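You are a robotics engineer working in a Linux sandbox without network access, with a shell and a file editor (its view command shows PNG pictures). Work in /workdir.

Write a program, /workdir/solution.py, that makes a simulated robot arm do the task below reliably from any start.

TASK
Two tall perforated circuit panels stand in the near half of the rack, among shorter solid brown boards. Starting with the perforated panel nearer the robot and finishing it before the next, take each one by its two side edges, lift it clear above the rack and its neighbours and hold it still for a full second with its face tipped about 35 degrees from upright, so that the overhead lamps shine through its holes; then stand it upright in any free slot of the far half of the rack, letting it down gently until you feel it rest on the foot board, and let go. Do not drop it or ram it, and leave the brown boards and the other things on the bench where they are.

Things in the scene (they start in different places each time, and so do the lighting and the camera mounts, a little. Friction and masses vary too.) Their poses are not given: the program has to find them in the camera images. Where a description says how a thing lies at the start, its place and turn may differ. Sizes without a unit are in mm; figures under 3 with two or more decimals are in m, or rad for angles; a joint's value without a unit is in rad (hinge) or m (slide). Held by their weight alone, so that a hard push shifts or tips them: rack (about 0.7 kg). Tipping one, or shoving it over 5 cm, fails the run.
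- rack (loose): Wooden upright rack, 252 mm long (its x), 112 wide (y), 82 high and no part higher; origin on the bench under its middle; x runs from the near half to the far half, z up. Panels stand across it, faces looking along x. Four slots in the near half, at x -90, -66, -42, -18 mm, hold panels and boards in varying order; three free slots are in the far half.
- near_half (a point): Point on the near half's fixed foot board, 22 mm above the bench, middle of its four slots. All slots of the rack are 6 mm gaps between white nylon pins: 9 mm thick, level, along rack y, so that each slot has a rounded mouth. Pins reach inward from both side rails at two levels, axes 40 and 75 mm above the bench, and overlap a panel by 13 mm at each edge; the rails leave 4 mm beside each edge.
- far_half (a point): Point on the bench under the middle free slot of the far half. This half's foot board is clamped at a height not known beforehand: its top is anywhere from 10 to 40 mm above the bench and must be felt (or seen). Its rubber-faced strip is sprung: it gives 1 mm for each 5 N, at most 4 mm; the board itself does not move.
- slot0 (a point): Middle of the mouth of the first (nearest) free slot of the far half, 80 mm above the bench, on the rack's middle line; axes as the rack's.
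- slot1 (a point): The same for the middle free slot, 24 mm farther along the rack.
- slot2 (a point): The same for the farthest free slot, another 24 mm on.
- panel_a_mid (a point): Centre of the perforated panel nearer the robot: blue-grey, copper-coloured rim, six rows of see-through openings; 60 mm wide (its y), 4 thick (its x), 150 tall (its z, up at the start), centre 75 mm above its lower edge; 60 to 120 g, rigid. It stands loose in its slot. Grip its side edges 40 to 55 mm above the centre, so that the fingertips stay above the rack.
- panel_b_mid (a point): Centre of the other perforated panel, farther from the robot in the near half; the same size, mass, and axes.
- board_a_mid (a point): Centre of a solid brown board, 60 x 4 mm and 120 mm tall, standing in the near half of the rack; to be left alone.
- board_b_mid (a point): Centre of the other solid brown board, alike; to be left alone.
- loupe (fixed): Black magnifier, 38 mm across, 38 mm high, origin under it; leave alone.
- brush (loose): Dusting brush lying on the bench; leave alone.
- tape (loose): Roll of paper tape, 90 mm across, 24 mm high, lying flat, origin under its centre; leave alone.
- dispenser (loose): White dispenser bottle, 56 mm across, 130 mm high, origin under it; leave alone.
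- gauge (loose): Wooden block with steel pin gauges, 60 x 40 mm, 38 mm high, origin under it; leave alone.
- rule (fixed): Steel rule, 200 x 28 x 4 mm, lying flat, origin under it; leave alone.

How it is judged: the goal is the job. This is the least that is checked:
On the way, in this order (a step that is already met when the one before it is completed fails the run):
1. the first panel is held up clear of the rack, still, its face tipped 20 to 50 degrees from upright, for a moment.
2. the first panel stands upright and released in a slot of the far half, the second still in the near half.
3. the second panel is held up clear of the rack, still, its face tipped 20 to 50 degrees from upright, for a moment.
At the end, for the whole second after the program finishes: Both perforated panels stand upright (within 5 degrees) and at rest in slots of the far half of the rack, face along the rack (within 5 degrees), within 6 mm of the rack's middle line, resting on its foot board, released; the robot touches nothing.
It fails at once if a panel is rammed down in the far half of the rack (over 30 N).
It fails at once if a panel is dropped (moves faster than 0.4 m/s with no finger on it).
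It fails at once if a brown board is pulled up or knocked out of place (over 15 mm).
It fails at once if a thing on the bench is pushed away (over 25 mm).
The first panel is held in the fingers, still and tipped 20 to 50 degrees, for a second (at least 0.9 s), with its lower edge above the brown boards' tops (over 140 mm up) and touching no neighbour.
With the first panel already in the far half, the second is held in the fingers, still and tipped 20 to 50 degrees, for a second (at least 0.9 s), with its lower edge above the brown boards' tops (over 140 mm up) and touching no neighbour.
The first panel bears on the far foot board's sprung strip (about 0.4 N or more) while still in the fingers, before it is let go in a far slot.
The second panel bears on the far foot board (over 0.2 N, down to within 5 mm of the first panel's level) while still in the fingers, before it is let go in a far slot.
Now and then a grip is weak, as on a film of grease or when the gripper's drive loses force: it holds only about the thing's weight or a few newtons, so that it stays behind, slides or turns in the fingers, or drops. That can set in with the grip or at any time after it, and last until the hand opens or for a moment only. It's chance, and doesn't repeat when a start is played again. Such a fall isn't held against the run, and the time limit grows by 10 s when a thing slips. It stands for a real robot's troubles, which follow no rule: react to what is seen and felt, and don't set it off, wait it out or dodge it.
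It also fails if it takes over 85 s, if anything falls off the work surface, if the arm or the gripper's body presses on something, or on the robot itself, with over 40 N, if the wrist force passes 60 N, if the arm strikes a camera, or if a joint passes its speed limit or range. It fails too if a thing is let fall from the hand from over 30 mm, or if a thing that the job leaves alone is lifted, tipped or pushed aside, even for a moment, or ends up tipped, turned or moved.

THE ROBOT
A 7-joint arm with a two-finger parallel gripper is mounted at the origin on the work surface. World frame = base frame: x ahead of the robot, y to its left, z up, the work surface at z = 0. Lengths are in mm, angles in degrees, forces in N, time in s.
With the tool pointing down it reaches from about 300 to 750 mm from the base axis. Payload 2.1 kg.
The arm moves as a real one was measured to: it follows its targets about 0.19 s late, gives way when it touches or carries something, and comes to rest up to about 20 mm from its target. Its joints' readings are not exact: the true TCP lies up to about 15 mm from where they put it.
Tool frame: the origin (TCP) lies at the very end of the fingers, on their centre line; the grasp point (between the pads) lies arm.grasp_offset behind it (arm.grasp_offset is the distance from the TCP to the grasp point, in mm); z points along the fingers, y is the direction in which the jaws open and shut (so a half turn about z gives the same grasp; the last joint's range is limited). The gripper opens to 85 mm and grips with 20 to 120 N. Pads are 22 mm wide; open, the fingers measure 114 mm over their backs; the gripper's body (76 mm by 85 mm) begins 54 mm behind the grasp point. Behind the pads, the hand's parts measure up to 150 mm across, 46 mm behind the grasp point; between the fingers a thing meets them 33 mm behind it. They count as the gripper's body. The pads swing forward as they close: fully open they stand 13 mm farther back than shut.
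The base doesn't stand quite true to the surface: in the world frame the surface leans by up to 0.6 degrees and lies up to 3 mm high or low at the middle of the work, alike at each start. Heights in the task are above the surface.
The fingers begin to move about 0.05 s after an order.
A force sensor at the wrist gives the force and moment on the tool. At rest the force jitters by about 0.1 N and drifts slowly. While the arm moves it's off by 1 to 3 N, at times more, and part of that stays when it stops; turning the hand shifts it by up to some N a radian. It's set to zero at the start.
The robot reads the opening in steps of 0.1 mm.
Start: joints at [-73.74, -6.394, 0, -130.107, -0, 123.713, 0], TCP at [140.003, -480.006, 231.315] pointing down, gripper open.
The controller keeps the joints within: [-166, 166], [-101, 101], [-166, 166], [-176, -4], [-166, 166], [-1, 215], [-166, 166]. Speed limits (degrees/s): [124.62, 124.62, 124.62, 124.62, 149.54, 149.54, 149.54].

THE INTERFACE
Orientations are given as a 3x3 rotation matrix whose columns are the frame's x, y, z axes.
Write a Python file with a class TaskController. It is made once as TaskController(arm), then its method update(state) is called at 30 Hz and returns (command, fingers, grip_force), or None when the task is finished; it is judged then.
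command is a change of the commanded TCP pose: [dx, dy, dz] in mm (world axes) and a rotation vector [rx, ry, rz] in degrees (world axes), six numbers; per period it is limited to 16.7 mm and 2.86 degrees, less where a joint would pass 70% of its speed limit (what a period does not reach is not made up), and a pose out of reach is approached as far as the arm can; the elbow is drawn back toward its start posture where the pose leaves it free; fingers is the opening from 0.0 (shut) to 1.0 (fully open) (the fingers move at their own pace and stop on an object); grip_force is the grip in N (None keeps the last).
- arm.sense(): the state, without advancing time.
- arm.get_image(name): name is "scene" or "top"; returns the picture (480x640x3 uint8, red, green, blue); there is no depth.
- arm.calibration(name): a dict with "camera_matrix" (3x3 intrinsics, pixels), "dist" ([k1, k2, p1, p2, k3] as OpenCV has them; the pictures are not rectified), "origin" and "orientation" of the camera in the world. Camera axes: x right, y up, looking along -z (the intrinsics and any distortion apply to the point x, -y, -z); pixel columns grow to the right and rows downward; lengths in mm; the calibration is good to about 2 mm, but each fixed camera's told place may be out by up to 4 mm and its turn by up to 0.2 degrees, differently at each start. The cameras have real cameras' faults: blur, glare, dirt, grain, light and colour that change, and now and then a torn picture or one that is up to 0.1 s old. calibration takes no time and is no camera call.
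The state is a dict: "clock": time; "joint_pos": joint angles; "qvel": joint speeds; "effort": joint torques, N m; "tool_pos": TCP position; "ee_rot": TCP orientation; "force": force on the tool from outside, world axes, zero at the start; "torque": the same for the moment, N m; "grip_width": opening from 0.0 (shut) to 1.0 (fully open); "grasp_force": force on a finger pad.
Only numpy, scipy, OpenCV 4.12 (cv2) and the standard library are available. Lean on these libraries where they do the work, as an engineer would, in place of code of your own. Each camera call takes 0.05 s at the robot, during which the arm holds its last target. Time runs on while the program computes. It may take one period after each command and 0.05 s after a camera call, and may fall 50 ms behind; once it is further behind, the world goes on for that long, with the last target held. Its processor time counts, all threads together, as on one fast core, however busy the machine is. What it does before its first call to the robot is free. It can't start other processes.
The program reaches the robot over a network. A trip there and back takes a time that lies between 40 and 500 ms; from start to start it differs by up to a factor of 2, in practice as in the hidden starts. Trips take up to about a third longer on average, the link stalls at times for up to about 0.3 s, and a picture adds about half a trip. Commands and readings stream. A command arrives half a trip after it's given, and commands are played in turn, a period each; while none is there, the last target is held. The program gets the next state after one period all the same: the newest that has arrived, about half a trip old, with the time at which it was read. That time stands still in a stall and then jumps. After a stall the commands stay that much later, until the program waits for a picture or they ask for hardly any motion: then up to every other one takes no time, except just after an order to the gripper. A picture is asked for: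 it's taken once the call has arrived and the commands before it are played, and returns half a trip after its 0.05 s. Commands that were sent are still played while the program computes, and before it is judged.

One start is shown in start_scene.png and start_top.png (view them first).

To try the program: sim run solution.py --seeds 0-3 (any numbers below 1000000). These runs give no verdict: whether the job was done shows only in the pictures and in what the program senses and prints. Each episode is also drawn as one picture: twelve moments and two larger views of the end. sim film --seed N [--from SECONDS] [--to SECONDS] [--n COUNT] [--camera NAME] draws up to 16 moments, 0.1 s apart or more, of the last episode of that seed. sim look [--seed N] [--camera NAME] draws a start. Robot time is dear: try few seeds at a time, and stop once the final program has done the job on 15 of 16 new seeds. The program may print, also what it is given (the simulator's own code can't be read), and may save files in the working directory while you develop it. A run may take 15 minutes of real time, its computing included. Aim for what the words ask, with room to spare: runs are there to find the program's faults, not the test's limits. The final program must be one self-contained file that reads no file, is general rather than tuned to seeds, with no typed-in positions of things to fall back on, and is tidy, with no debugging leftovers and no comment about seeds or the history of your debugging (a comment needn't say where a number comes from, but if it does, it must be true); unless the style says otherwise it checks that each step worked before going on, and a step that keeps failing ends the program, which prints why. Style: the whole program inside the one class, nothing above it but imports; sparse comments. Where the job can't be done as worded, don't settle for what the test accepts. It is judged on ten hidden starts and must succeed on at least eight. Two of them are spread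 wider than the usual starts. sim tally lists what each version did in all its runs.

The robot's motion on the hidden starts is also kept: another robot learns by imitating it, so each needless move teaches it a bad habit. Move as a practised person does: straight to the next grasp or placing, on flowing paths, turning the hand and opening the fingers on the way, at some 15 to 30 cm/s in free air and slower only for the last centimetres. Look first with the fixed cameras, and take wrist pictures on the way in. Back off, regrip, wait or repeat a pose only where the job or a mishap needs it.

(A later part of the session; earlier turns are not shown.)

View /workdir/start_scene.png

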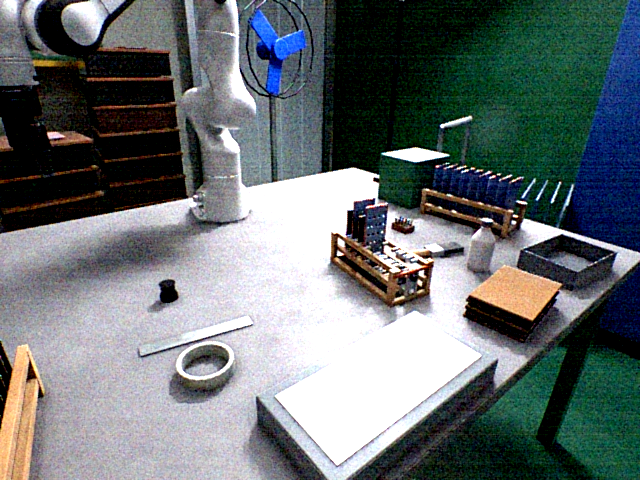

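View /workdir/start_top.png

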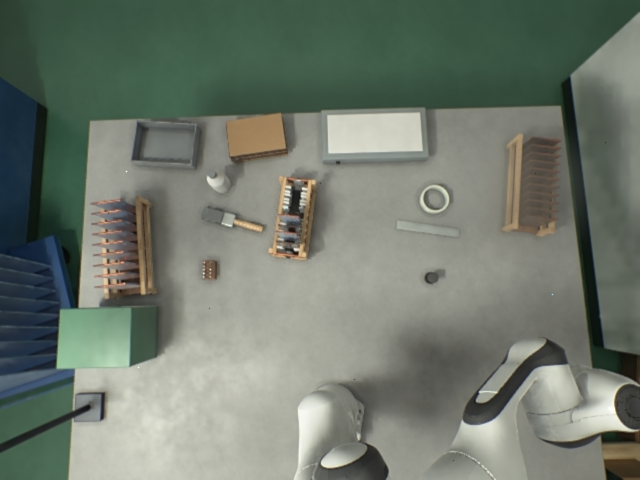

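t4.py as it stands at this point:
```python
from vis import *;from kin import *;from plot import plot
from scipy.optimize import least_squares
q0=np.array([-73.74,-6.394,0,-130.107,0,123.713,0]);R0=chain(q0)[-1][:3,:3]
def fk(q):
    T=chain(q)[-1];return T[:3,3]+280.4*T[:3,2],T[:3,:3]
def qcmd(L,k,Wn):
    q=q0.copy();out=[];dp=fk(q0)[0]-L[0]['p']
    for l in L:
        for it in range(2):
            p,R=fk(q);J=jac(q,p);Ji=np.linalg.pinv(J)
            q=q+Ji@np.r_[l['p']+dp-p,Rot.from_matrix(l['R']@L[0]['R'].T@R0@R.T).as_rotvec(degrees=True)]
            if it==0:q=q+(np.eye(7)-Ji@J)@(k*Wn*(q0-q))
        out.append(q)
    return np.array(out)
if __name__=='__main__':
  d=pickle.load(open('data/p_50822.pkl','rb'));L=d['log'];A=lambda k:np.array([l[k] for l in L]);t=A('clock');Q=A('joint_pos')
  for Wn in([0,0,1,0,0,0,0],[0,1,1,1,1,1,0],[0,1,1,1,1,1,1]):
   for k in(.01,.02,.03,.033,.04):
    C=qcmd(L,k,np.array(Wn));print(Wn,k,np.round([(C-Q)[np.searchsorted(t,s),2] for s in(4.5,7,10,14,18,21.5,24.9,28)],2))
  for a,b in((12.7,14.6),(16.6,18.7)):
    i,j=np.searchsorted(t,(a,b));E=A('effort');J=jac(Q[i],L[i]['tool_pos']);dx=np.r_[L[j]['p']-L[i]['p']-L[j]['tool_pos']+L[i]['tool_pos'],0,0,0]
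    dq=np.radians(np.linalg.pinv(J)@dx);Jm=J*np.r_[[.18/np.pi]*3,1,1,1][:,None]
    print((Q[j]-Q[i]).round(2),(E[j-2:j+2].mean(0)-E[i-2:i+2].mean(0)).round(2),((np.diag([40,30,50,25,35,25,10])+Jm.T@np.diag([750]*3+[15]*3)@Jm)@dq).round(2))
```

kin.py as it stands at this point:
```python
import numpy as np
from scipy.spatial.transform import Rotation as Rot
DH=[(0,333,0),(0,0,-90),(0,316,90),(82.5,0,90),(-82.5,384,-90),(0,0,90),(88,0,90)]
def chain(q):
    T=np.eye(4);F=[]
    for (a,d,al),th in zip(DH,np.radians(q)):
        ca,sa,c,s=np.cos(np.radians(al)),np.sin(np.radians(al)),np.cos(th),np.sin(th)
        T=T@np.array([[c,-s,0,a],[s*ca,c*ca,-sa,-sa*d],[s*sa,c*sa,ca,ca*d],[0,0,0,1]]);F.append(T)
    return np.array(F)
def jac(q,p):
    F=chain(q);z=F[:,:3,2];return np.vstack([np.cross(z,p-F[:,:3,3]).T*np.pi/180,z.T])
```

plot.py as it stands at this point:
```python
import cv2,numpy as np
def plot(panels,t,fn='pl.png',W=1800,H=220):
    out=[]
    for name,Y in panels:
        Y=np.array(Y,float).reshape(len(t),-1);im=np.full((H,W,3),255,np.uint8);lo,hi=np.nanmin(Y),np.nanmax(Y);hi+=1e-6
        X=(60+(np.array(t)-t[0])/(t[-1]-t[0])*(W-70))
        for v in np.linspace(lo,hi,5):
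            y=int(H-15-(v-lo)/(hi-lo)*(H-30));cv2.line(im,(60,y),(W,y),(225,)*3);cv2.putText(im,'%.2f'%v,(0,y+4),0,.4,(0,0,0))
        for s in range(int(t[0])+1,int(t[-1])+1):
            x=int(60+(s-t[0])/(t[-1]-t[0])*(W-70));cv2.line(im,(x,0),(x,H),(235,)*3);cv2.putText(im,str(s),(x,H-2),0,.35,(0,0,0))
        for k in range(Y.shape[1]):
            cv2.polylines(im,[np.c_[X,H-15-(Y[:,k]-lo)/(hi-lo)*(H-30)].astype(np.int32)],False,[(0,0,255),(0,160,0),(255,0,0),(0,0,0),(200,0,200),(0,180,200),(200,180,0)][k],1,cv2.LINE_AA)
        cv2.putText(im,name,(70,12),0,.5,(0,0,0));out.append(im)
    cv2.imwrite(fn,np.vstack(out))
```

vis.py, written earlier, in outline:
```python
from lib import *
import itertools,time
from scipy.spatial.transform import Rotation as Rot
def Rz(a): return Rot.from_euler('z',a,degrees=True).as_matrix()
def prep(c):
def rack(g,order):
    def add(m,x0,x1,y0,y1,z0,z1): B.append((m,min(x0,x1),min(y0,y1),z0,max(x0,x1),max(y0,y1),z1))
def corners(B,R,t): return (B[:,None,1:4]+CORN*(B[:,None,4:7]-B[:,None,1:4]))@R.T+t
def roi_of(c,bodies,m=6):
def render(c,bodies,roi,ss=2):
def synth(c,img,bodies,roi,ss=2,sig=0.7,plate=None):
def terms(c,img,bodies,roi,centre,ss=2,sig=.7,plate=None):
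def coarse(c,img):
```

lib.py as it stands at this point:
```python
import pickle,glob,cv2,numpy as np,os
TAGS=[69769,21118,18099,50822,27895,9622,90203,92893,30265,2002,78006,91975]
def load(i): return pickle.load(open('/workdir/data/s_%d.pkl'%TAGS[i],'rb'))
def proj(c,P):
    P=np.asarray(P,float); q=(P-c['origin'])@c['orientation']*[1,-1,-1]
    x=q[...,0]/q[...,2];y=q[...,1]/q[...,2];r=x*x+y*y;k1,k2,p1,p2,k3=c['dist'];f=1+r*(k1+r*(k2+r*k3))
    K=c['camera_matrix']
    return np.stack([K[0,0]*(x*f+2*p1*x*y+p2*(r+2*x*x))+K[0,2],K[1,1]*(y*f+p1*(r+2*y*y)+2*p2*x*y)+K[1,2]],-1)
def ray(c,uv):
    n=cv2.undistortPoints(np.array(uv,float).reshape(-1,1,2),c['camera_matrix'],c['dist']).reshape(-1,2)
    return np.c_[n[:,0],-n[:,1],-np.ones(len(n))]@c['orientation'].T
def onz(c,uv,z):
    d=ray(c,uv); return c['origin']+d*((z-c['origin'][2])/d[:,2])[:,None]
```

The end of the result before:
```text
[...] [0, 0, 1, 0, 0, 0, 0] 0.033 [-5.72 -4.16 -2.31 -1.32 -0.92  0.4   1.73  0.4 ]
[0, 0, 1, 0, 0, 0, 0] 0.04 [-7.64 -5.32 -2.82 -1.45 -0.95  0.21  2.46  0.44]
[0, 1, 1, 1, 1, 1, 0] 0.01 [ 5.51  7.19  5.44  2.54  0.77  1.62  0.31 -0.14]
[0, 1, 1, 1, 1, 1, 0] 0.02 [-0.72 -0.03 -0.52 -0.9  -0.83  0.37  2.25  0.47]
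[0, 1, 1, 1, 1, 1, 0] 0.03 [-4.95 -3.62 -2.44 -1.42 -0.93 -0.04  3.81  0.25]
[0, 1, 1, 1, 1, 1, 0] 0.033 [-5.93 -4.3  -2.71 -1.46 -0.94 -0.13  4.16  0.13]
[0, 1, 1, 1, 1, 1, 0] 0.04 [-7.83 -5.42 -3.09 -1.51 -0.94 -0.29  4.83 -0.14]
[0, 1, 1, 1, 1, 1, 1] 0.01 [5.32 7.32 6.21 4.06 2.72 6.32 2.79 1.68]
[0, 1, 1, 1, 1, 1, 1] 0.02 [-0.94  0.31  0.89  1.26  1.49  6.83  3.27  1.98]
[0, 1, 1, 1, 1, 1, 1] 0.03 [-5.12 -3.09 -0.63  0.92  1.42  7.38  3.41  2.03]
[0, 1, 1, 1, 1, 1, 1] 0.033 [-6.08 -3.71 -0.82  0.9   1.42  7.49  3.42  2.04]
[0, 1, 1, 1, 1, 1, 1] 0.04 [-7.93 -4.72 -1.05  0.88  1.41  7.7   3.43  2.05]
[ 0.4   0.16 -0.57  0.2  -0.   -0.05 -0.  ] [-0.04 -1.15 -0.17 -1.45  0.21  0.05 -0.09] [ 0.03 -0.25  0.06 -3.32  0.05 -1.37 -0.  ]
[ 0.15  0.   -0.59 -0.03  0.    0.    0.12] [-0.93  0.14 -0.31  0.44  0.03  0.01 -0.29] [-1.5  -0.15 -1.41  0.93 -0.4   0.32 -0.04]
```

```bash
cd /workdir; cat > t5.py <<'E'
from t4 import *
def grav(q):
    F=chain(q);Y=np.zeros((7,28))
    for k in range(7):
        for i in range(k+1):
            z=F[i,:3,2];g=np.array([0,0,9.81])
            Y[i,4*k]=np.cross((F[k,:3,3]-F[i,:3,3])/1e3,g)@z
            for a in range(3):Y[i,4*k+1+a]=np.cross(F[k,:3,a],g)@z
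    return Y
np.set_printoptions(linewidth=200,suppress=True)
for f in('50822','30265'):
  d=pickle.load(open('data/p_%s.pkl'%f,'rb'));L=d['log'];A=lambda k:np.array([l[k] for l in L]);t=A('clock');Q=A('joint_pos');V=np.radians(A('qvel'));E=A('effort')
  C=qcmd(L,.02,np.array([0,0,1,0,0,0,0]));Y=np.array([grav(q) for q in Q]);J=np.array([jac(l['joint_pos'],l['tool_pos']-173.4*l['ee_rot'][:,2])*np.r_[[.18/np.pi]*3,1,1,1][:,None] for l in L])
  best=None
  for dl in(.1,.133,.166,.2,.233,.266):
    e=np.radians(np.stack([np.interp(t-dl,t,C[:,i]) for i in range(7)],1)-Q)
    Jt=J[:,:3].transpose(0,2,1)@J[:,:3];Jr=J[:,3:].transpose(0,2,1)@J[:,3:]
    m=lambda M,x:(M@x[...,None])
    X=np.concatenate([e[:,:,None]*np.eye(7),m(Jt,e),m(Jr,e),-V[:,:,None]*np.eye(7),-m(Jt,V),-m(Jr,V),Y,np.eye(7)+0*e[:,:,None]],2)
    ok=(t>4.5)&(abs(V).max(1)<.6)
    w=np.linalg.lstsq(X[ok].reshape(-1,X.shape[2]),E[ok].ravel(),rcond=1e-6)[0];r=(X@w-E)[ok].std(0)
    print(dl,r.round(2),w[:18].round(1))
    if best is None or r.sum()<best[0]:best=(r.sum(),e)
  e=np.degrees(best[1])
  plot([('j%d'%(i+1),np.c_[np.clip(e[:,i],-2.5,2.5),np.clip(np.degrees(V[:,i])/5,-2.5,2.5)]) for i in range(7)],t,'pl%s.png'%f,H=190)
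E
python3 t5.py
```

View /workdir/pl30265.png

```text
0.1 [0.4  0.25 0.31 0.31 0.27 0.07 0.19] [ 14.2  21.5  36.3  17.2  39.2  15.8   4.5 158.4   3.6  -7.3   4.9   3.8   4.3  -1.3   2.1   0.9  31.3   0.5]
0.133 [0.39 0.21 0.31 0.26 0.25 0.07 0.16] [ 15.4  23.3  35.2  19.9  39.1  18.2   4.8 209.3   7.   -7.5   5.3   2.5   4.9  -1.8   2.5   1.   37.5   1.2]
0.166 [0.38 0.17 0.31 0.19 0.24 0.06 0.12] [ 17.7  24.4  33.2  22.2  38.4  21.1   4.8 278.9  12.   -7.7   5.4   0.9   5.3  -2.3   2.7   1.   44.    1.9]
0.2 [0.36 0.12 0.3  0.11 0.21 0.06 0.07] [ 20.9  24.7  30.4  23.2  37.6  24.7   4.  368.6  18.1  -7.8   5.4  -0.9   5.2  -3.    2.8   1.   49.4   2.4]
0.233 [0.34 0.08 0.3  0.08 0.19 0.06 0.06] [ 23.5  24.5  27.9  22.6  37.7  28.6   2.5 459.8  22.8  -8.3   5.3  -2.7   4.6  -3.9   2.8   0.8  50.4   2.4]
0.266 [0.32 0.08 0.31 0.13 0.18 0.06 0.09] [ 24.6  24.5  26.3  20.6  38.9  32.3   0.7 530.1  25.1  -9.2   5.1  -4.5   3.6  -5.2   2.3   0.5  44.2   1.9]
0.1 [0.49 0.2  0.43 0.3  0.27 0.06 0.17] [ -5.1  20.6  22.2  19.1  15.3  16.3   6.3 174.9   1.8  -4.8   4.8   2.3   4.4  -8.4   2.5   1.3  34.4   0.1]
0.133 [0.46 0.17 0.44 0.24 0.27 0.05 0.15] [ -4.8  22.6  22.5  22.   14.3  18.7   7.5 225.3   4.   -4.5   5.3   1.6   5.   -8.8   2.7   1.5  38.2   0.5]
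0.166 [0.41 0.13 0.45 0.17 0.27 0.04 0.12] [ -4.2  24.1  22.6  24.1  13.2  21.6   8.6 293.1   7.2  -4.2   5.6   0.7   5.4  -9.2   2.7   1.6  41.5   0.9]
0.2 [0.37 0.1  0.47 0.1  0.28 0.03 0.09] [ -3.   25.2  22.7  24.7  12.4  24.9   9.3 381.3  10.4  -3.9   5.8  -0.5   5.2  -9.8   2.6   1.5  42.8   1. ]
0.233 [0.33 0.1  0.48 0.1  0.28 0.03 0.09] [ -1.7  25.8  23.2  23.3  12.1  27.9   9.3 472.   12.1  -3.6   6.   -2.    4.6 -10.5   2.1   1.3  39.    0.9]
0.266 [0.33 0.14 0.49 0.15 0.28 0.05 0.1 ] [ -0.9  26.1  24.   20.8  11.9  29.7   8.8 541.3  12.4  -3.3   6.   -3.8   3.8 -11.3   1.3   0.9  27.9   0.5]
```

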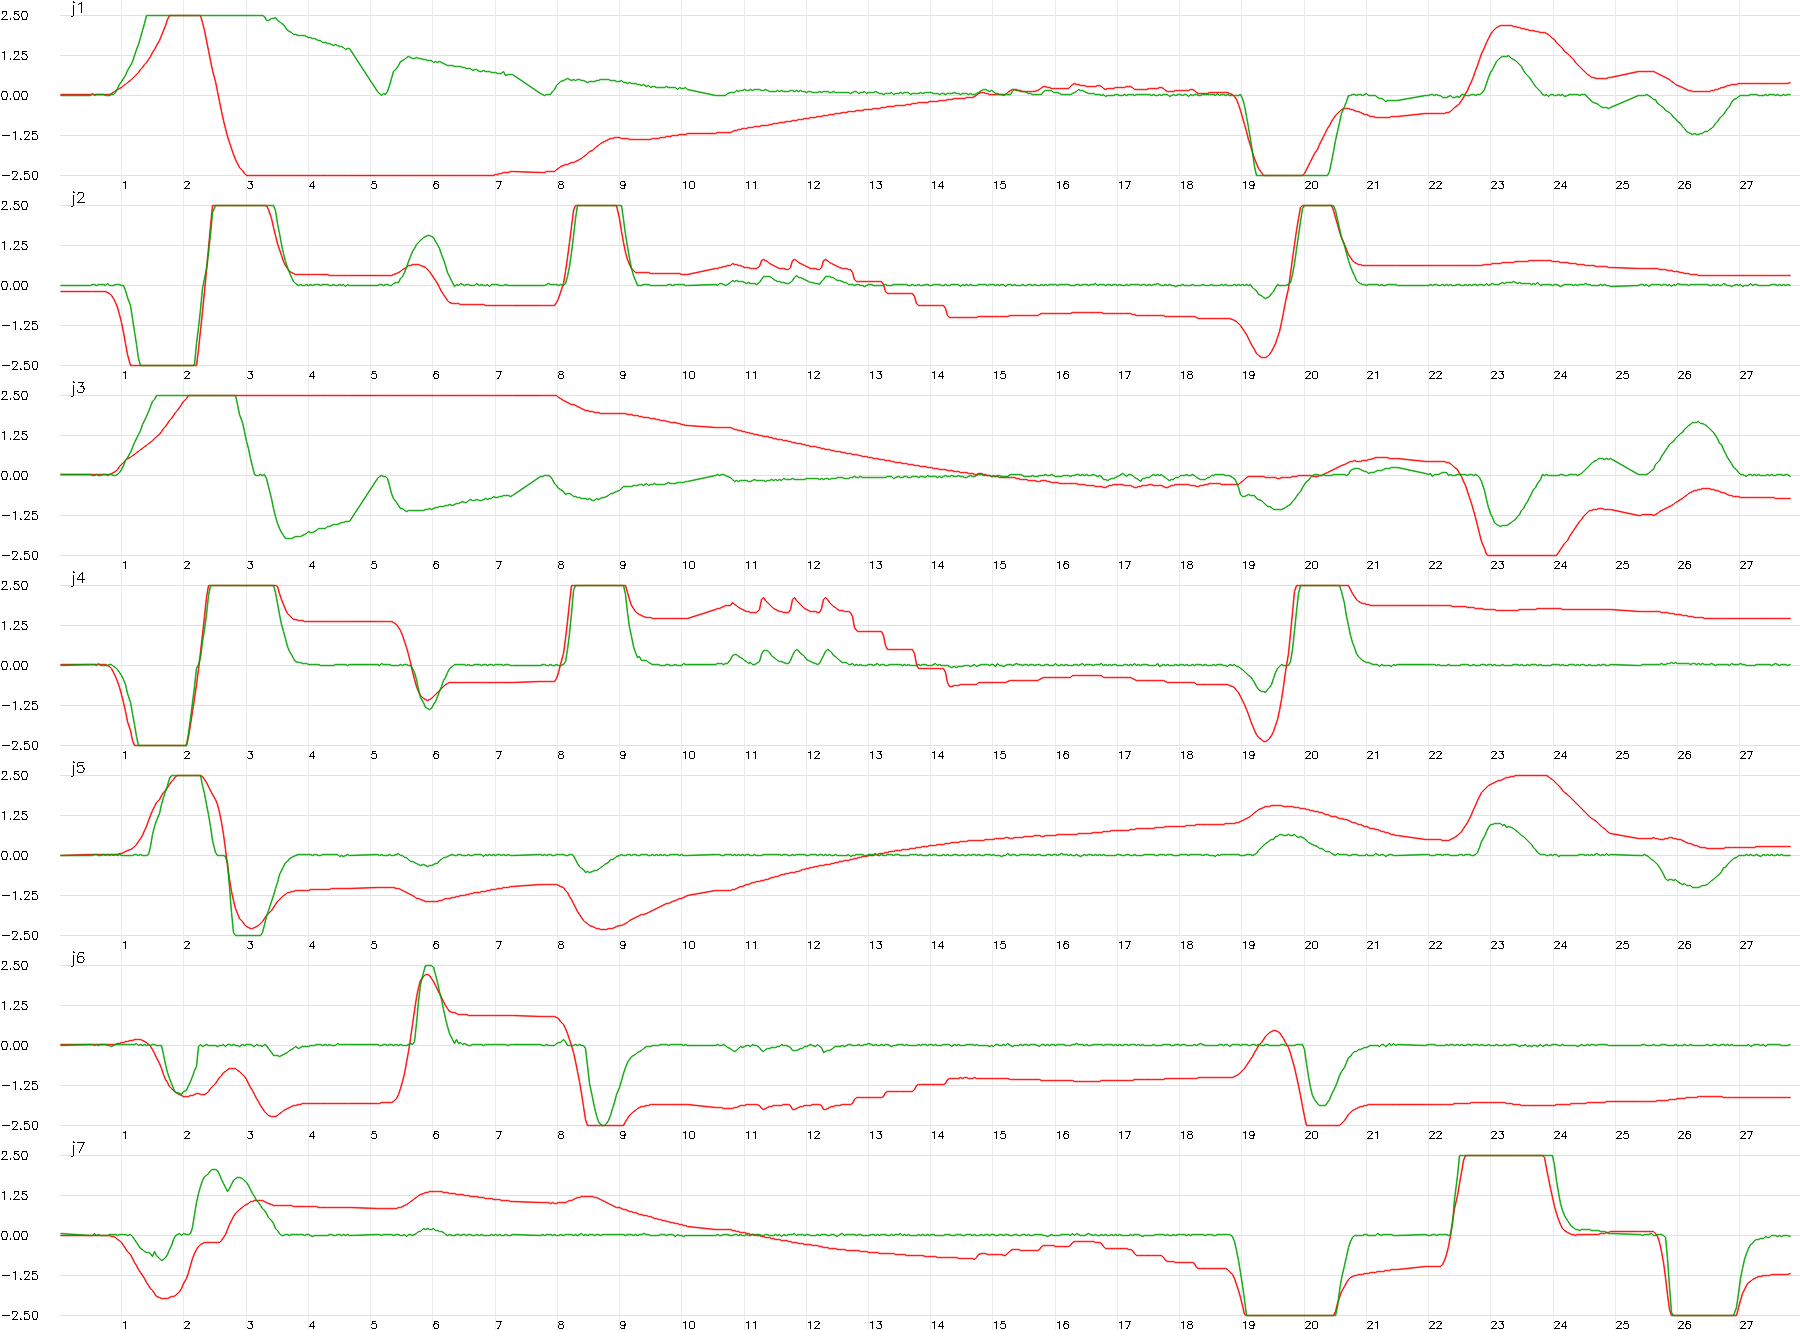

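```bash
cd /workdir; cat > asim.py <<'E'
from kin import *
q0=np.array([-73.74,-6.394,0,-130.107,0,123.713,0])
def fk(q):
    T=chain(q)[-1];return T[:3,3]+280.4*T[:3,2],T[:3,:3]
SI=np.r_[[.18/np.pi]*3,1,1,1][:,None]
class Sim:
    def __init__(s,Fc,bias,delay,q=q0,load=0):
        s.q=q.copy();s.c=q.copy();s.v=np.zeros(7);s.Fc=np.array(Fc);s.b=np.array(bias);s.Q=[np.zeros(6)]*delay;s.p,s.R=fk(q);s.load=load
    def step(s,cmd):
        s.Q.append(np.array(cmd));c=s.Q.pop(0);s.p=s.p+c[:3];s.R=Rot.from_rotvec(c[3:],degrees=True).as_matrix()@s.R
        for it in range(2):
            p,R=fk(s.c);J=jac(s.c,p);Ji=np.linalg.pinv(J*SI/np.r_[[1]*3,1,1,1][:,None])
            s.c=s.c+Ji@(np.r_[s.p-p,Rot.from_matrix(s.R@R.T).as_rotvec(degrees=True)]*SI[:,0])
            if it==0:s.c=s.c-(np.eye(7)-Ji@(J*SI))[:,2]*.022*s.c[2]
        p,R=fk(s.q);J=jac(s.q,p-173.4*R[:,2])*SI
        K=np.diag([40,30,50,25,35,25,10])+J.T@np.diag([400]*3+[15]*3)@J;D=np.diag([4,6,5,5,3,2,1])+J.T@np.diag([37]*3+[2]*3)@J
        M=np.diag([.3,.5,.3,.3,.1,.1,.1])+J.T@np.diag([4]*3+[.02]*3)@J;h=1/30
        A=M/h+D+K*h;r=K@np.radians(s.c-s.q)+M@s.v/h+s.b-J[2]*s.load;v=s.v.copy()
        for it in range(25):
            for i in range(7):
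                u=r[i]-A[i]@v+A[i,i]*v[i];v[i]=np.sign(u)*max(abs(u)-s.Fc[i],0)/A[i,i]
        s.v=v;s.q=s.q+np.degrees(v*h);p,R=fk(s.q);return dict(tool_pos=p,ee_rot=R,joint_pos=s.q.copy(),qvel=np.degrees(v))
E
cat > t6.py <<'E'
from asim import *;import pickle;from plot import plot
from scipy.optimize import least_squares
def run(f,x,dl):
  L=pickle.load(open('data/p_%s.pkl'%f,'rb'))['log'];A=lambda k:np.array([l[k] for l in L]);t=A('clock')
  S=Sim(x[:7],x[7:14],dl);out=[];pp,RR=L[0]['p'],L[0]['R']
  for i,l in enumerate(L):
    if i and t[i]-t[i-1]>.2:
      for k in range(int((t[i]-t[i-1])*30)-1):o=S.step(np.zeros(6))
    o=S.step(np.r_[l['p']-pp,Rot.from_matrix(l['R']@RR.T).as_rotvec(degrees=True)]);pp,RR=l['p'],l['R']
    out.append(np.r_[o['tool_pos']-l['tool_pos'],4*Rot.from_matrix(o['ee_rot']@l['ee_rot'].T).as_rotvec(degrees=True)])
  return t,np.array(out)
def job(a):
  f,dl=a
  r=least_squares(lambda x:run(f,x,dl)[1][100:].ravel(),[.75,.8,.7,.9,.85,.6,.27]+[0.01]*7,diff_step=.03,loss='soft_l1',max_nfev=5,x_scale=.2)
  t,o=run(f,r.x,dl);plot([('p',np.clip(o[:,:3],-6,6)),('r',np.clip(o[:,3:]/4,-2,2))],t,'pl%s_%d.png'%(f,dl));return f,dl,r.cost,r.x.round(2),np.median(abs(o),0).round(2)
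from multiprocessing import Pool
for r in Pool(4).map(job,[('50822',5),('50822',6),('30265',5),('30265',4)]):print(*r)
E
time OMP_NUM_THREADS=1 python3 t6.py
```

```text
50822 5 2347.0026884839954 [ 0.88 -0.04  0.86  1.13  0.8   0.83  0.38  0.46  1.01 -0.12 -0.75 -0.01
 -0.12  0.07] [0.41 0.2  1.04 0.12 0.2  0.41]
50822 6 1562.4163977784847 [ 0.87 -0.15  0.86  1.18  0.81  0.83  0.37  0.47  1.03 -0.14 -0.77 -0.01
 -0.1   0.06] [0.43 0.2  1.37 0.13 0.23 0.32]
30265 5 2234.312997947138 [ 0.98 -0.15  0.67  1.11  0.75  0.82  0.45  0.28  1.13 -0.01 -0.86  0.02
 -0.1   0.15] [0.38 0.28 1.54 0.2  0.3  0.23]
30265 4 3375.049516393151 [ 0.95 -0.14  0.69  1.15  0.75  0.84  0.51  0.27  1.11 -0.04 -0.89  0.03
 -0.12  0.2 ] [0.43 0.29 1.55 0.21 0.31 0.28]

real	1m11.105s
user	4m38.690s
sys	0m1.476s
```

```bash
cd /workdir; sed -i "s/S=Sim(x\[:7\],x\[7:14\],dl)/S=Sim(abs(x[:7]),x[7:14]-3,dl,load=(x[14]-3)*3)/; s/\[.75,.8,.7,.9,.85,.6,.27\]+\[0.01\]\*7,diff_step=.03/[.85,.9,.75,1.1,.8,.8,.35]+[3.]*8,diff_step=np.array([.05]*7+[.015]*8)/; s/max_nfev=5/max_nfev=8/; s/('50822',5),/('50822',7),/; s/('30265',4)/('30265',6)/" t6.py; OMP_NUM_THREADS=1 python3 t6.py
```

```bash
cd /workdir; python3 -c "
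from vis import *
rows=[]
for f in('50822','30265'):
  d=pickle.load(open('data/p_%s.pkl'%f,'rb'));r=[]
  for name,ims,st in d['shots'][4:7]:
      c=d['cal']['scene'];u,v=proj(c,st['tool_pos']).astype(int);im=ims['scene'][:,:,::-1]
      x0=u-75;y0=max(v-150,0);cr=cv2.resize((255*(im[y0:y0+170,x0:x0+150]/255)**.6).astype(np.uint8),None,fx=4,fy=4,interpolation=cv2.INTER_CUBIC)
      r.append(cr)
  rows.append(np.hstack(r))
cv2.imwrite('z.png',np.vstack(rows))
"
```

View /workdir/z.png

```text
50822 7 147.46912193587372 [0.81 0.91 0.84 0.75 0.79 0.68 0.34 3.48 3.97 2.8  2.56 3.03 3.12 3.04
 3.36] [0.15 0.15 0.14 0.14 0.05 0.06]
50822 6 792.5472379588418 [0.86 1.   0.85 0.76 0.8  0.71 0.37 3.5  4.38 2.81 2.32 3.02 3.05 3.06
 3.19] [0.15 0.16 0.19 0.17 0.06 0.33]
30265 5 1536.3389741564772 [0.97 1.17 0.67 0.77 0.76 0.71 0.45 3.31 4.62 2.97 2.29 3.02 3.02 3.15
 3.17] [0.21 0.22 0.23 0.11 0.12 0.23]
30265 6 465.20030615281604 [0.98 1.23 0.66 0.76 0.76 0.71 0.39 3.33 4.7  2.98 2.29 3.01 3.03 3.09
 3.16] [0.16 0.18 0.19 0.11 0.09 0.2 ]
```

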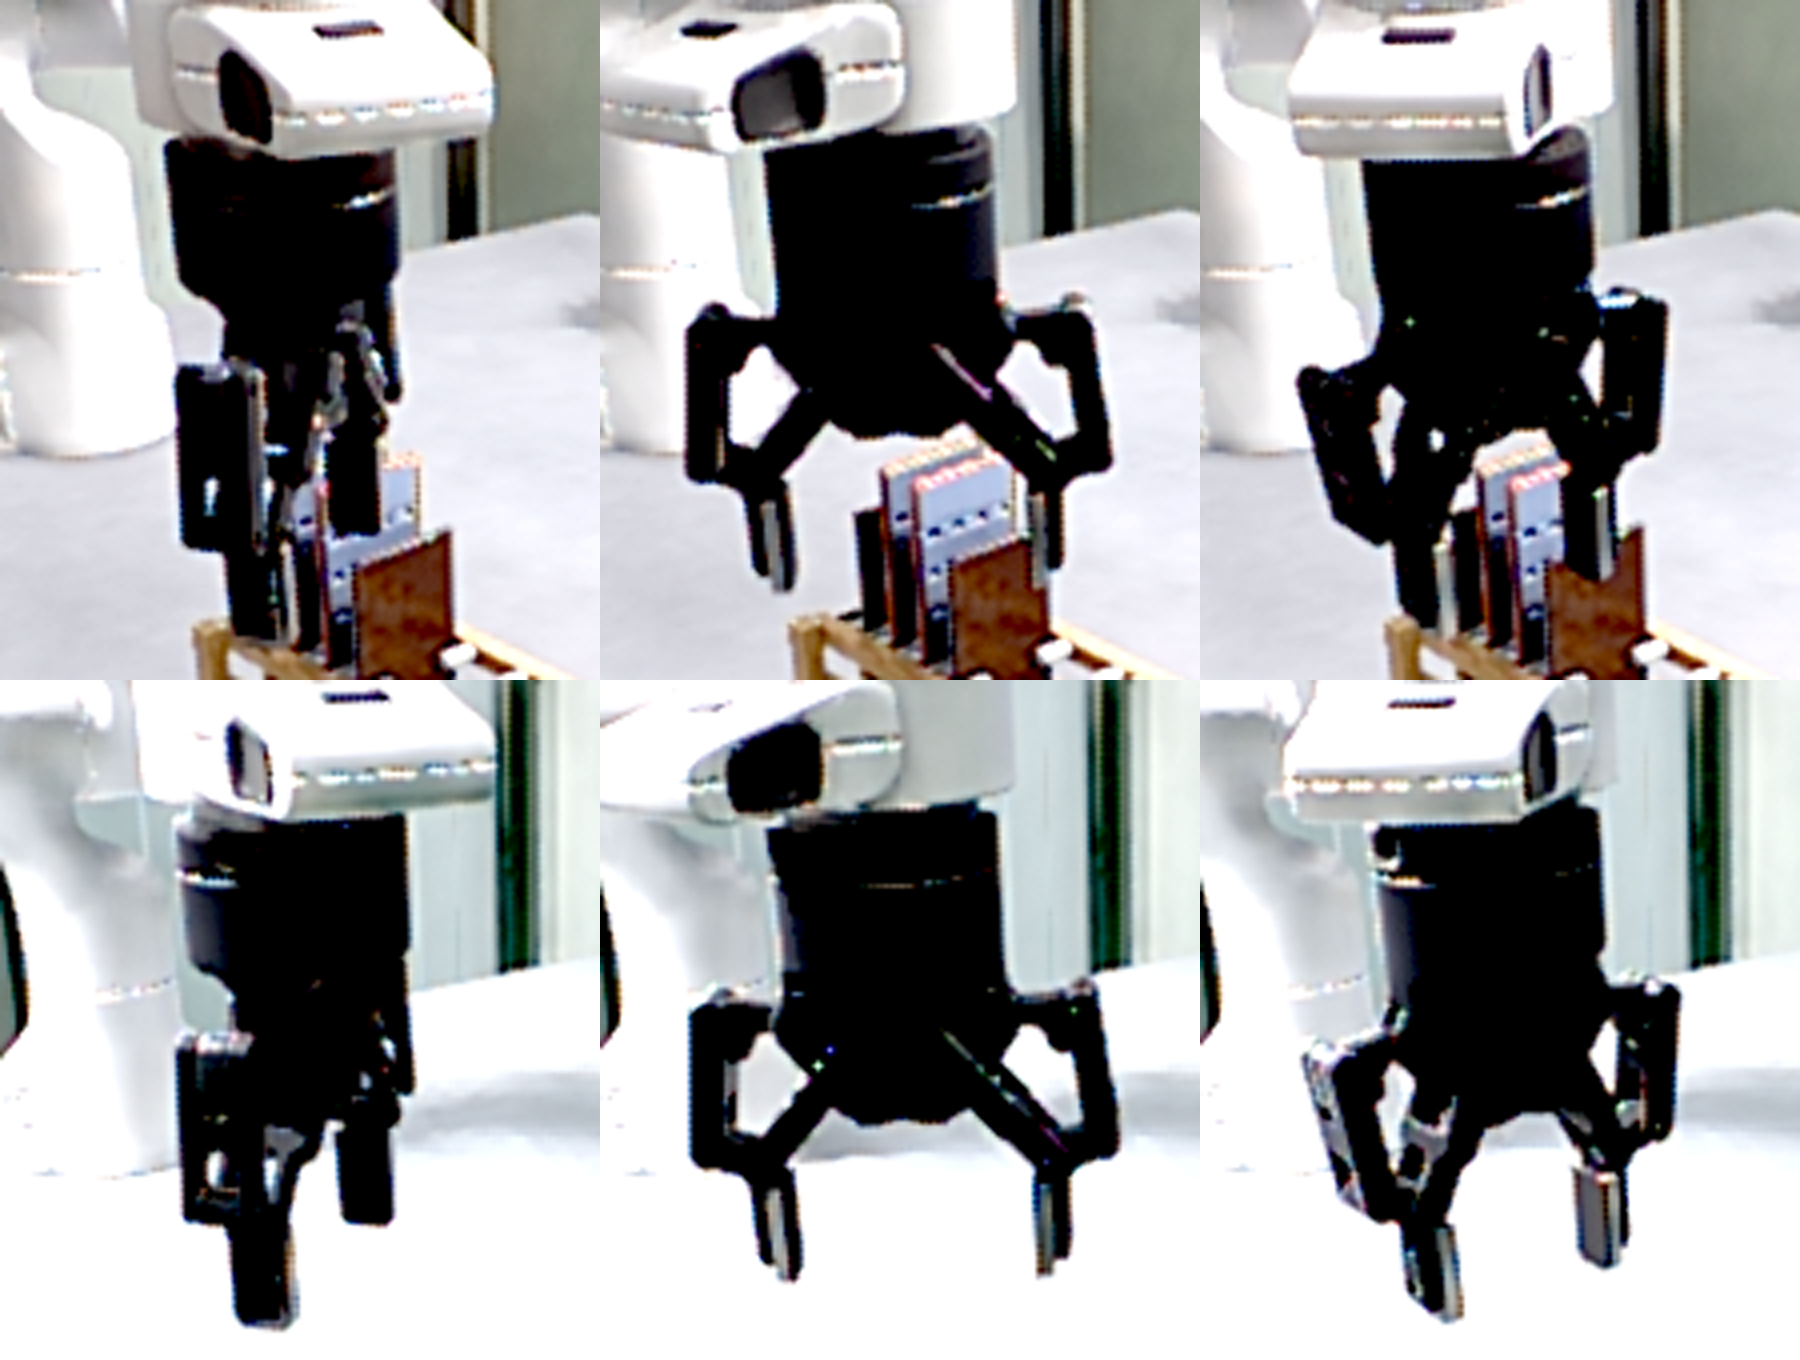

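```bash
cd /workdir; cat > hand.py <<'E'
from vis import *
HG=dict(r=37.5,cz=-116,bx=16,by=40,bz0=-120,bz1=-98,b2y=26,b2z=-75,b2x=16,dx=10,dw=6,kx=13.5,kw=6,ky0=62,kz0=-116,ky1=68,kz1=-60,sx=17,sw=6,fx=9,fy=57,fz=-18,py=50,pz0=-51,pz1=-13,px=11,lw=6,lx=12,top=-165,sy=50,sz=-57)
def hand(g,R,t):
    out=[]
    for a in range(0,180,30): out.append((np.array([[0,-g['r'],-g['r']*.268,g['top'],g['r'],g['r']*.268,g['cz']]]),R@Rz(a),t))
    B=[(0,-g['bx'],-g['by'],g['bz0'],g['bx'],g['by'],g['bz1']),(0,-g['b2x'],-g['b2y'],-110,g['b2x'],g['b2y'],g['b2z'])]
    out.append((np.array(B,float),R,t))
    for s in(0,180):
        Q=R@Rz(s)
        out.append((np.array([(0,-g['px'],42.5,g['pz0'],g['px'],g['py'],g['pz1']),(0,-g['fx'],46,-58,g['fx'],g['fy'],g['fz'])],float),Q,t))
        for y0,z0,y1,z1,x,w in((30,-108,62,-112,g['dx'],g['dw']),(g['ky0'],g['kz0'],g['ky1'],g['kz1'],g['kx'],g['kw']),(13,-102,g['sy'],g['sz'],g['sx'],g['sw']),(68,-64,50,-57,g['lx'],g['lw'])):
            out.append((np.array([[0,-x,0,-w,x,np.hypot(y1-y0,z1-z0),w]]),Q@Rot.from_euler('x',np.arctan2(z1-z0,y1-y0)).as_matrix(),t+Q@[0,y0,z0]))
    return out
def hsyn(c,img,plate,bodies,roi,ss=3):
    x0,y0,x1,y1=roi;I=img[y0:y1,x0:x1];P=plate[y0:y1,x0:x1]
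    lab,_=render(c,bodies,roi,ss);a=cv2.GaussianBlur(cv2.resize((lab>0).astype(np.float32),(x1-x0,y1-y0),interpolation=cv2.INTER_AREA),(0,0),.5)
    return I,P,a
def cost(I,P,a):
    S=P*(1-a[...,None])+5*a[...,None];return np.log(1+((I-S)**2).sum(2)/4000).sum(),S
E
cat > t7.py <<'E'
from hand import *
from multiprocessing import Pool
D=[]
for f in('50822','30265'):
  d=pickle.load(open('data/p_%s.pkl'%f,'rb'));c=prep(d['cal']['scene']);pl=d['shots'][0][1]['scene'].astype(np.float32)
  for name,ims,st in d['shots'][1:6]:
    R,t=st['ee_rot'],st['tool_pos'];roi=list(roi_of(c,hand(HG,R,t),8));roi[1]=int(proj(c,t+R@[0,0,-135])[1])
    D.append((c,ims['scene'].astype(np.float32),pl,R,t,roi))
def ev(k,g,x):
    c,im,pl,R,t,roi=D[k];v=t-c['origin'];v/=np.linalg.norm(v);a=np.cross(v,[0,0,1]);a/=np.linalg.norm(a);b=np.cross(a,v)
    I,P,m=hsyn(c,im,pl,hand(g,Rot.from_rotvec(v*x[2]/150+np.array([0,0,x[3]/80])).as_matrix()@R,t+a*x[0]+b*x[1]),roi);return cost(I,P,m)+(I,)
def f(a):return ev(*a)[0]
def refit(a):
    k,g,x=a;cur=ev(k,g,x)[0]
    for st in(2,2,1,1,.5,.25):
        for i in range(4):
            for s in(st,-st):
                y=x.copy();y[i]+=s;v=ev(k,g,y)[0]
                if v<cur:x,cur=y,v;break
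    return x
g=dict(HG);X=[np.zeros(4)]*10
with Pool(4) as pool:
  for step in(2,2,2,1,1,1,.5):
    X=pool.map(refit,[(k,g,X[k]) for k in range(10)]);F=lambda g:sum(pool.map(f,[(k,g,X[k]) for k in range(10)]));cur=F(g)
    for key in g:
        if key in('top','pz1','r'):continue
        for s in(step,-step):
            h=dict(g);h[key]+=s;v=F(h)
            if v<cur: g,cur=h,v;break
    print(round(cur),flush=True)
print(g);print(np.round(X,1))
z=lambda x:cv2.resize(np.clip(x,0,255).astype(np.uint8),(450,450),interpolation=cv2.INTER_CUBIC)
cv2.imwrite('z.png',np.hstack([np.vstack([z(r[2]),z(r[1]),z(128+(r[2]-r[1]))]) for r in[ev(k,g,X[k]) for k in(1,6,8,9)]])[:,:,::-1])
E
OMP_NUM_THREADS=1 python3 t7.py
python3 -c "
from lib import *
for i in range(12):
  d=load(i)
  for n in d['ims']:
    L=[x.astype(np.float32).mean(2) for x in d['ims'][n]];M=np.median(L,0)
    print(i,n,[(round(float(l.mean())),round(float(np.convolve(abs(cv2.blur(l-M,(3,3))).mean(1),np.ones(5)/5).max()),1),np.round(cv2.phaseCorrelate(l[100:356,200:456].copy(),M[100:356,200:456].copy())[0],2).tolist()) for l in L])
"
```

View /workdir/z.png

```text
23264
21259
20806
20451
20046
19899
19822
{'r': 37.5, 'cz': -125.5, 'bx': 8.5, 'by': 37, 'bz0': -123.5, 'bz1': -94, 'b2y': 22, 'b2z': -74, 'b2x': 13, 'dx': 6.5, 'dw': 2, 'kx': 13.5, 'kw': 6, 'ky0': 60, 'kz0': -112.5, 'ky1': 67, 'kz1': -58, 'sx': 12, 'sw': 6, 'fx': 8, 'fy': 55, 'fz': -21, 'py': 48, 'pz0': -50, 'pz1': -13, 'px': 9, 'lw': 3.5, 'lx': 12.5, 'top': -165, 'sy': 50, 'sz': -57}
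[[ 2.8 -5.   0.   0.2]
 [ 3.  -3.5 -1.2  0.5]
 [ 1.8 -4.   1.2  1.8]
 [ 3.8 -4.5  0.2  1.8]
 [ 3.8 -5.8  1.  -0.5]
 [ 1.2 -7.8  1.   1. ]
 [ 1.5 -7.5  0.5  1. ]
 [ 1.  -7.2  1.5  1.5]
 [ 5.5 -7.2  0.5  1.2]
 [ 6.  -8.5  0.  -0.2]]
0 scene [(108, 18.1, [0.02, -0.01]), (107, 23.5, [0.02, 0.03]), (102, 32.9, [0.0, -0.06])]
0 top [(134, 0.2, [0.01, 0.01]), (134, 0.4, [-0.0, 0.0]), (128, 7.6, [-0.01, 0.02])]
1 scene [(114, 4.9, [0.0, -0.0]), (115, 6.7, [0.0, -0.0]), (114, 9.7, [-0.0, 0.01])]
1 top [(161, 0.2, [0.0, 0.01]), (161, 0.1, [0.01, 0.0]), (161, 0.2, [-0.0, -0.01])]
2 scene [(102, 2.2, [-0.01, 0.0]), (101, 0.3, [0.0, -0.0]), (101, 1.8, [-0.0, 0.01])]
2 top [(113, 3.2, [-0.0, -0.0]), (116, 2.9, [-0.0, -0.01]), (113, 3.4, [-0.0, 0.01])]
3 scene [(119, 9.2, [-0.01, -0.0]), (122, 3.5, [0.0, 0.0]), (124, 8.3, [-0.0, -0.0])]
3 top [(125, 0.8, [-0.0, -0.01]), (125, 0.5, [-0.01, -0.0]), (125, 0.7, [0.0, 0.01])]
4 scene [(129, 8.9, [0.01, -0.01]), (130, 3.3, [-0.0, 0.0]), (130, 1.3, [-0.0, -0.0])]
4 top [(121, 2.0, [0.0, 0.0]), (121, 2.5, [-0.01, 0.0]), (117, 10.9, [-0.0, -0.01])]
5 scene [(112, 4.8, [-0.03, 0.01]), (112, 3.8, [-0.01, 0.02]), (111, 6.2, [0.01, -0.01])]
5 top [(160, 3.1, [0.01, 0.0]), (167, 4.5, [0.0, -0.01]), (163, 0.1, [0.0, -0.01])]
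6 scene [(127, 2.2, [0.0, 0.0]), (127, 2.5, [0.01, 0.01]), (127, 2.1, [0.01, -0.0])]
6 top [(129, 8.6, [0.01, 0.02]), (130, 2.5, [-0.01, 0.02]), (130, 3.4, [0.01, -0.01])]
7 scene [(104, 2.9, [-0.0, -0.0]), (104, 2.0, [0.01, 0.0]), (104, 2.7, [-0.0, -0.0])]
7 top [(120, 3.5, [0.0, 0.0]), (118, 0.7, [0.0, -0.0]), (118, 2.0, [-0.01, 0.0])]
8 scene [(164, 0.4, [0.0, 0.0]), (164, 0.1, [-0.0, 0.0]), (164, 0.1, [0.0, -0.0])]
8 top [(106, 7.6, [0.0, 0.01]), (106, 11.3, [-0.01, 0.03]), (104, 13.8, [-0.02, -0.01])]
9 scene [(114, 0.7, [-0.01, -0.01]), (114, 0.8, [0.01, -0.0]), (114, 0.7, [0.0, 0.0])]
9 top [(182, 3.0, [0.01, -0.01]), (182, 3.2, [0.01, 0.01]), (182, 2.9, [0.0, 0.02])]
10 scene [(110, 0.5, [-0.01, -0.01]), (110, 0.6, [-0.0, 0.0]), (110, 0.5, [-0.0, -0.0])]
10 top [(137, 0.8, [-0.01, -0.0]), (137, 0.6, [0.0, 0.01]), (137, 0.7, [0.0, -0.0])]
11 scene [(118, 0.2, [-0.0, 0.0]), (118, 0.2, [0.0, -0.0]), (118, 0.2, [0.0, 0.0])]
11 top [(199, 36.6, [-0.05, -0.04]), (201, 25.6, [0.02, 0.01]), (199, 36.3, [-0.01, 0.05])]
```

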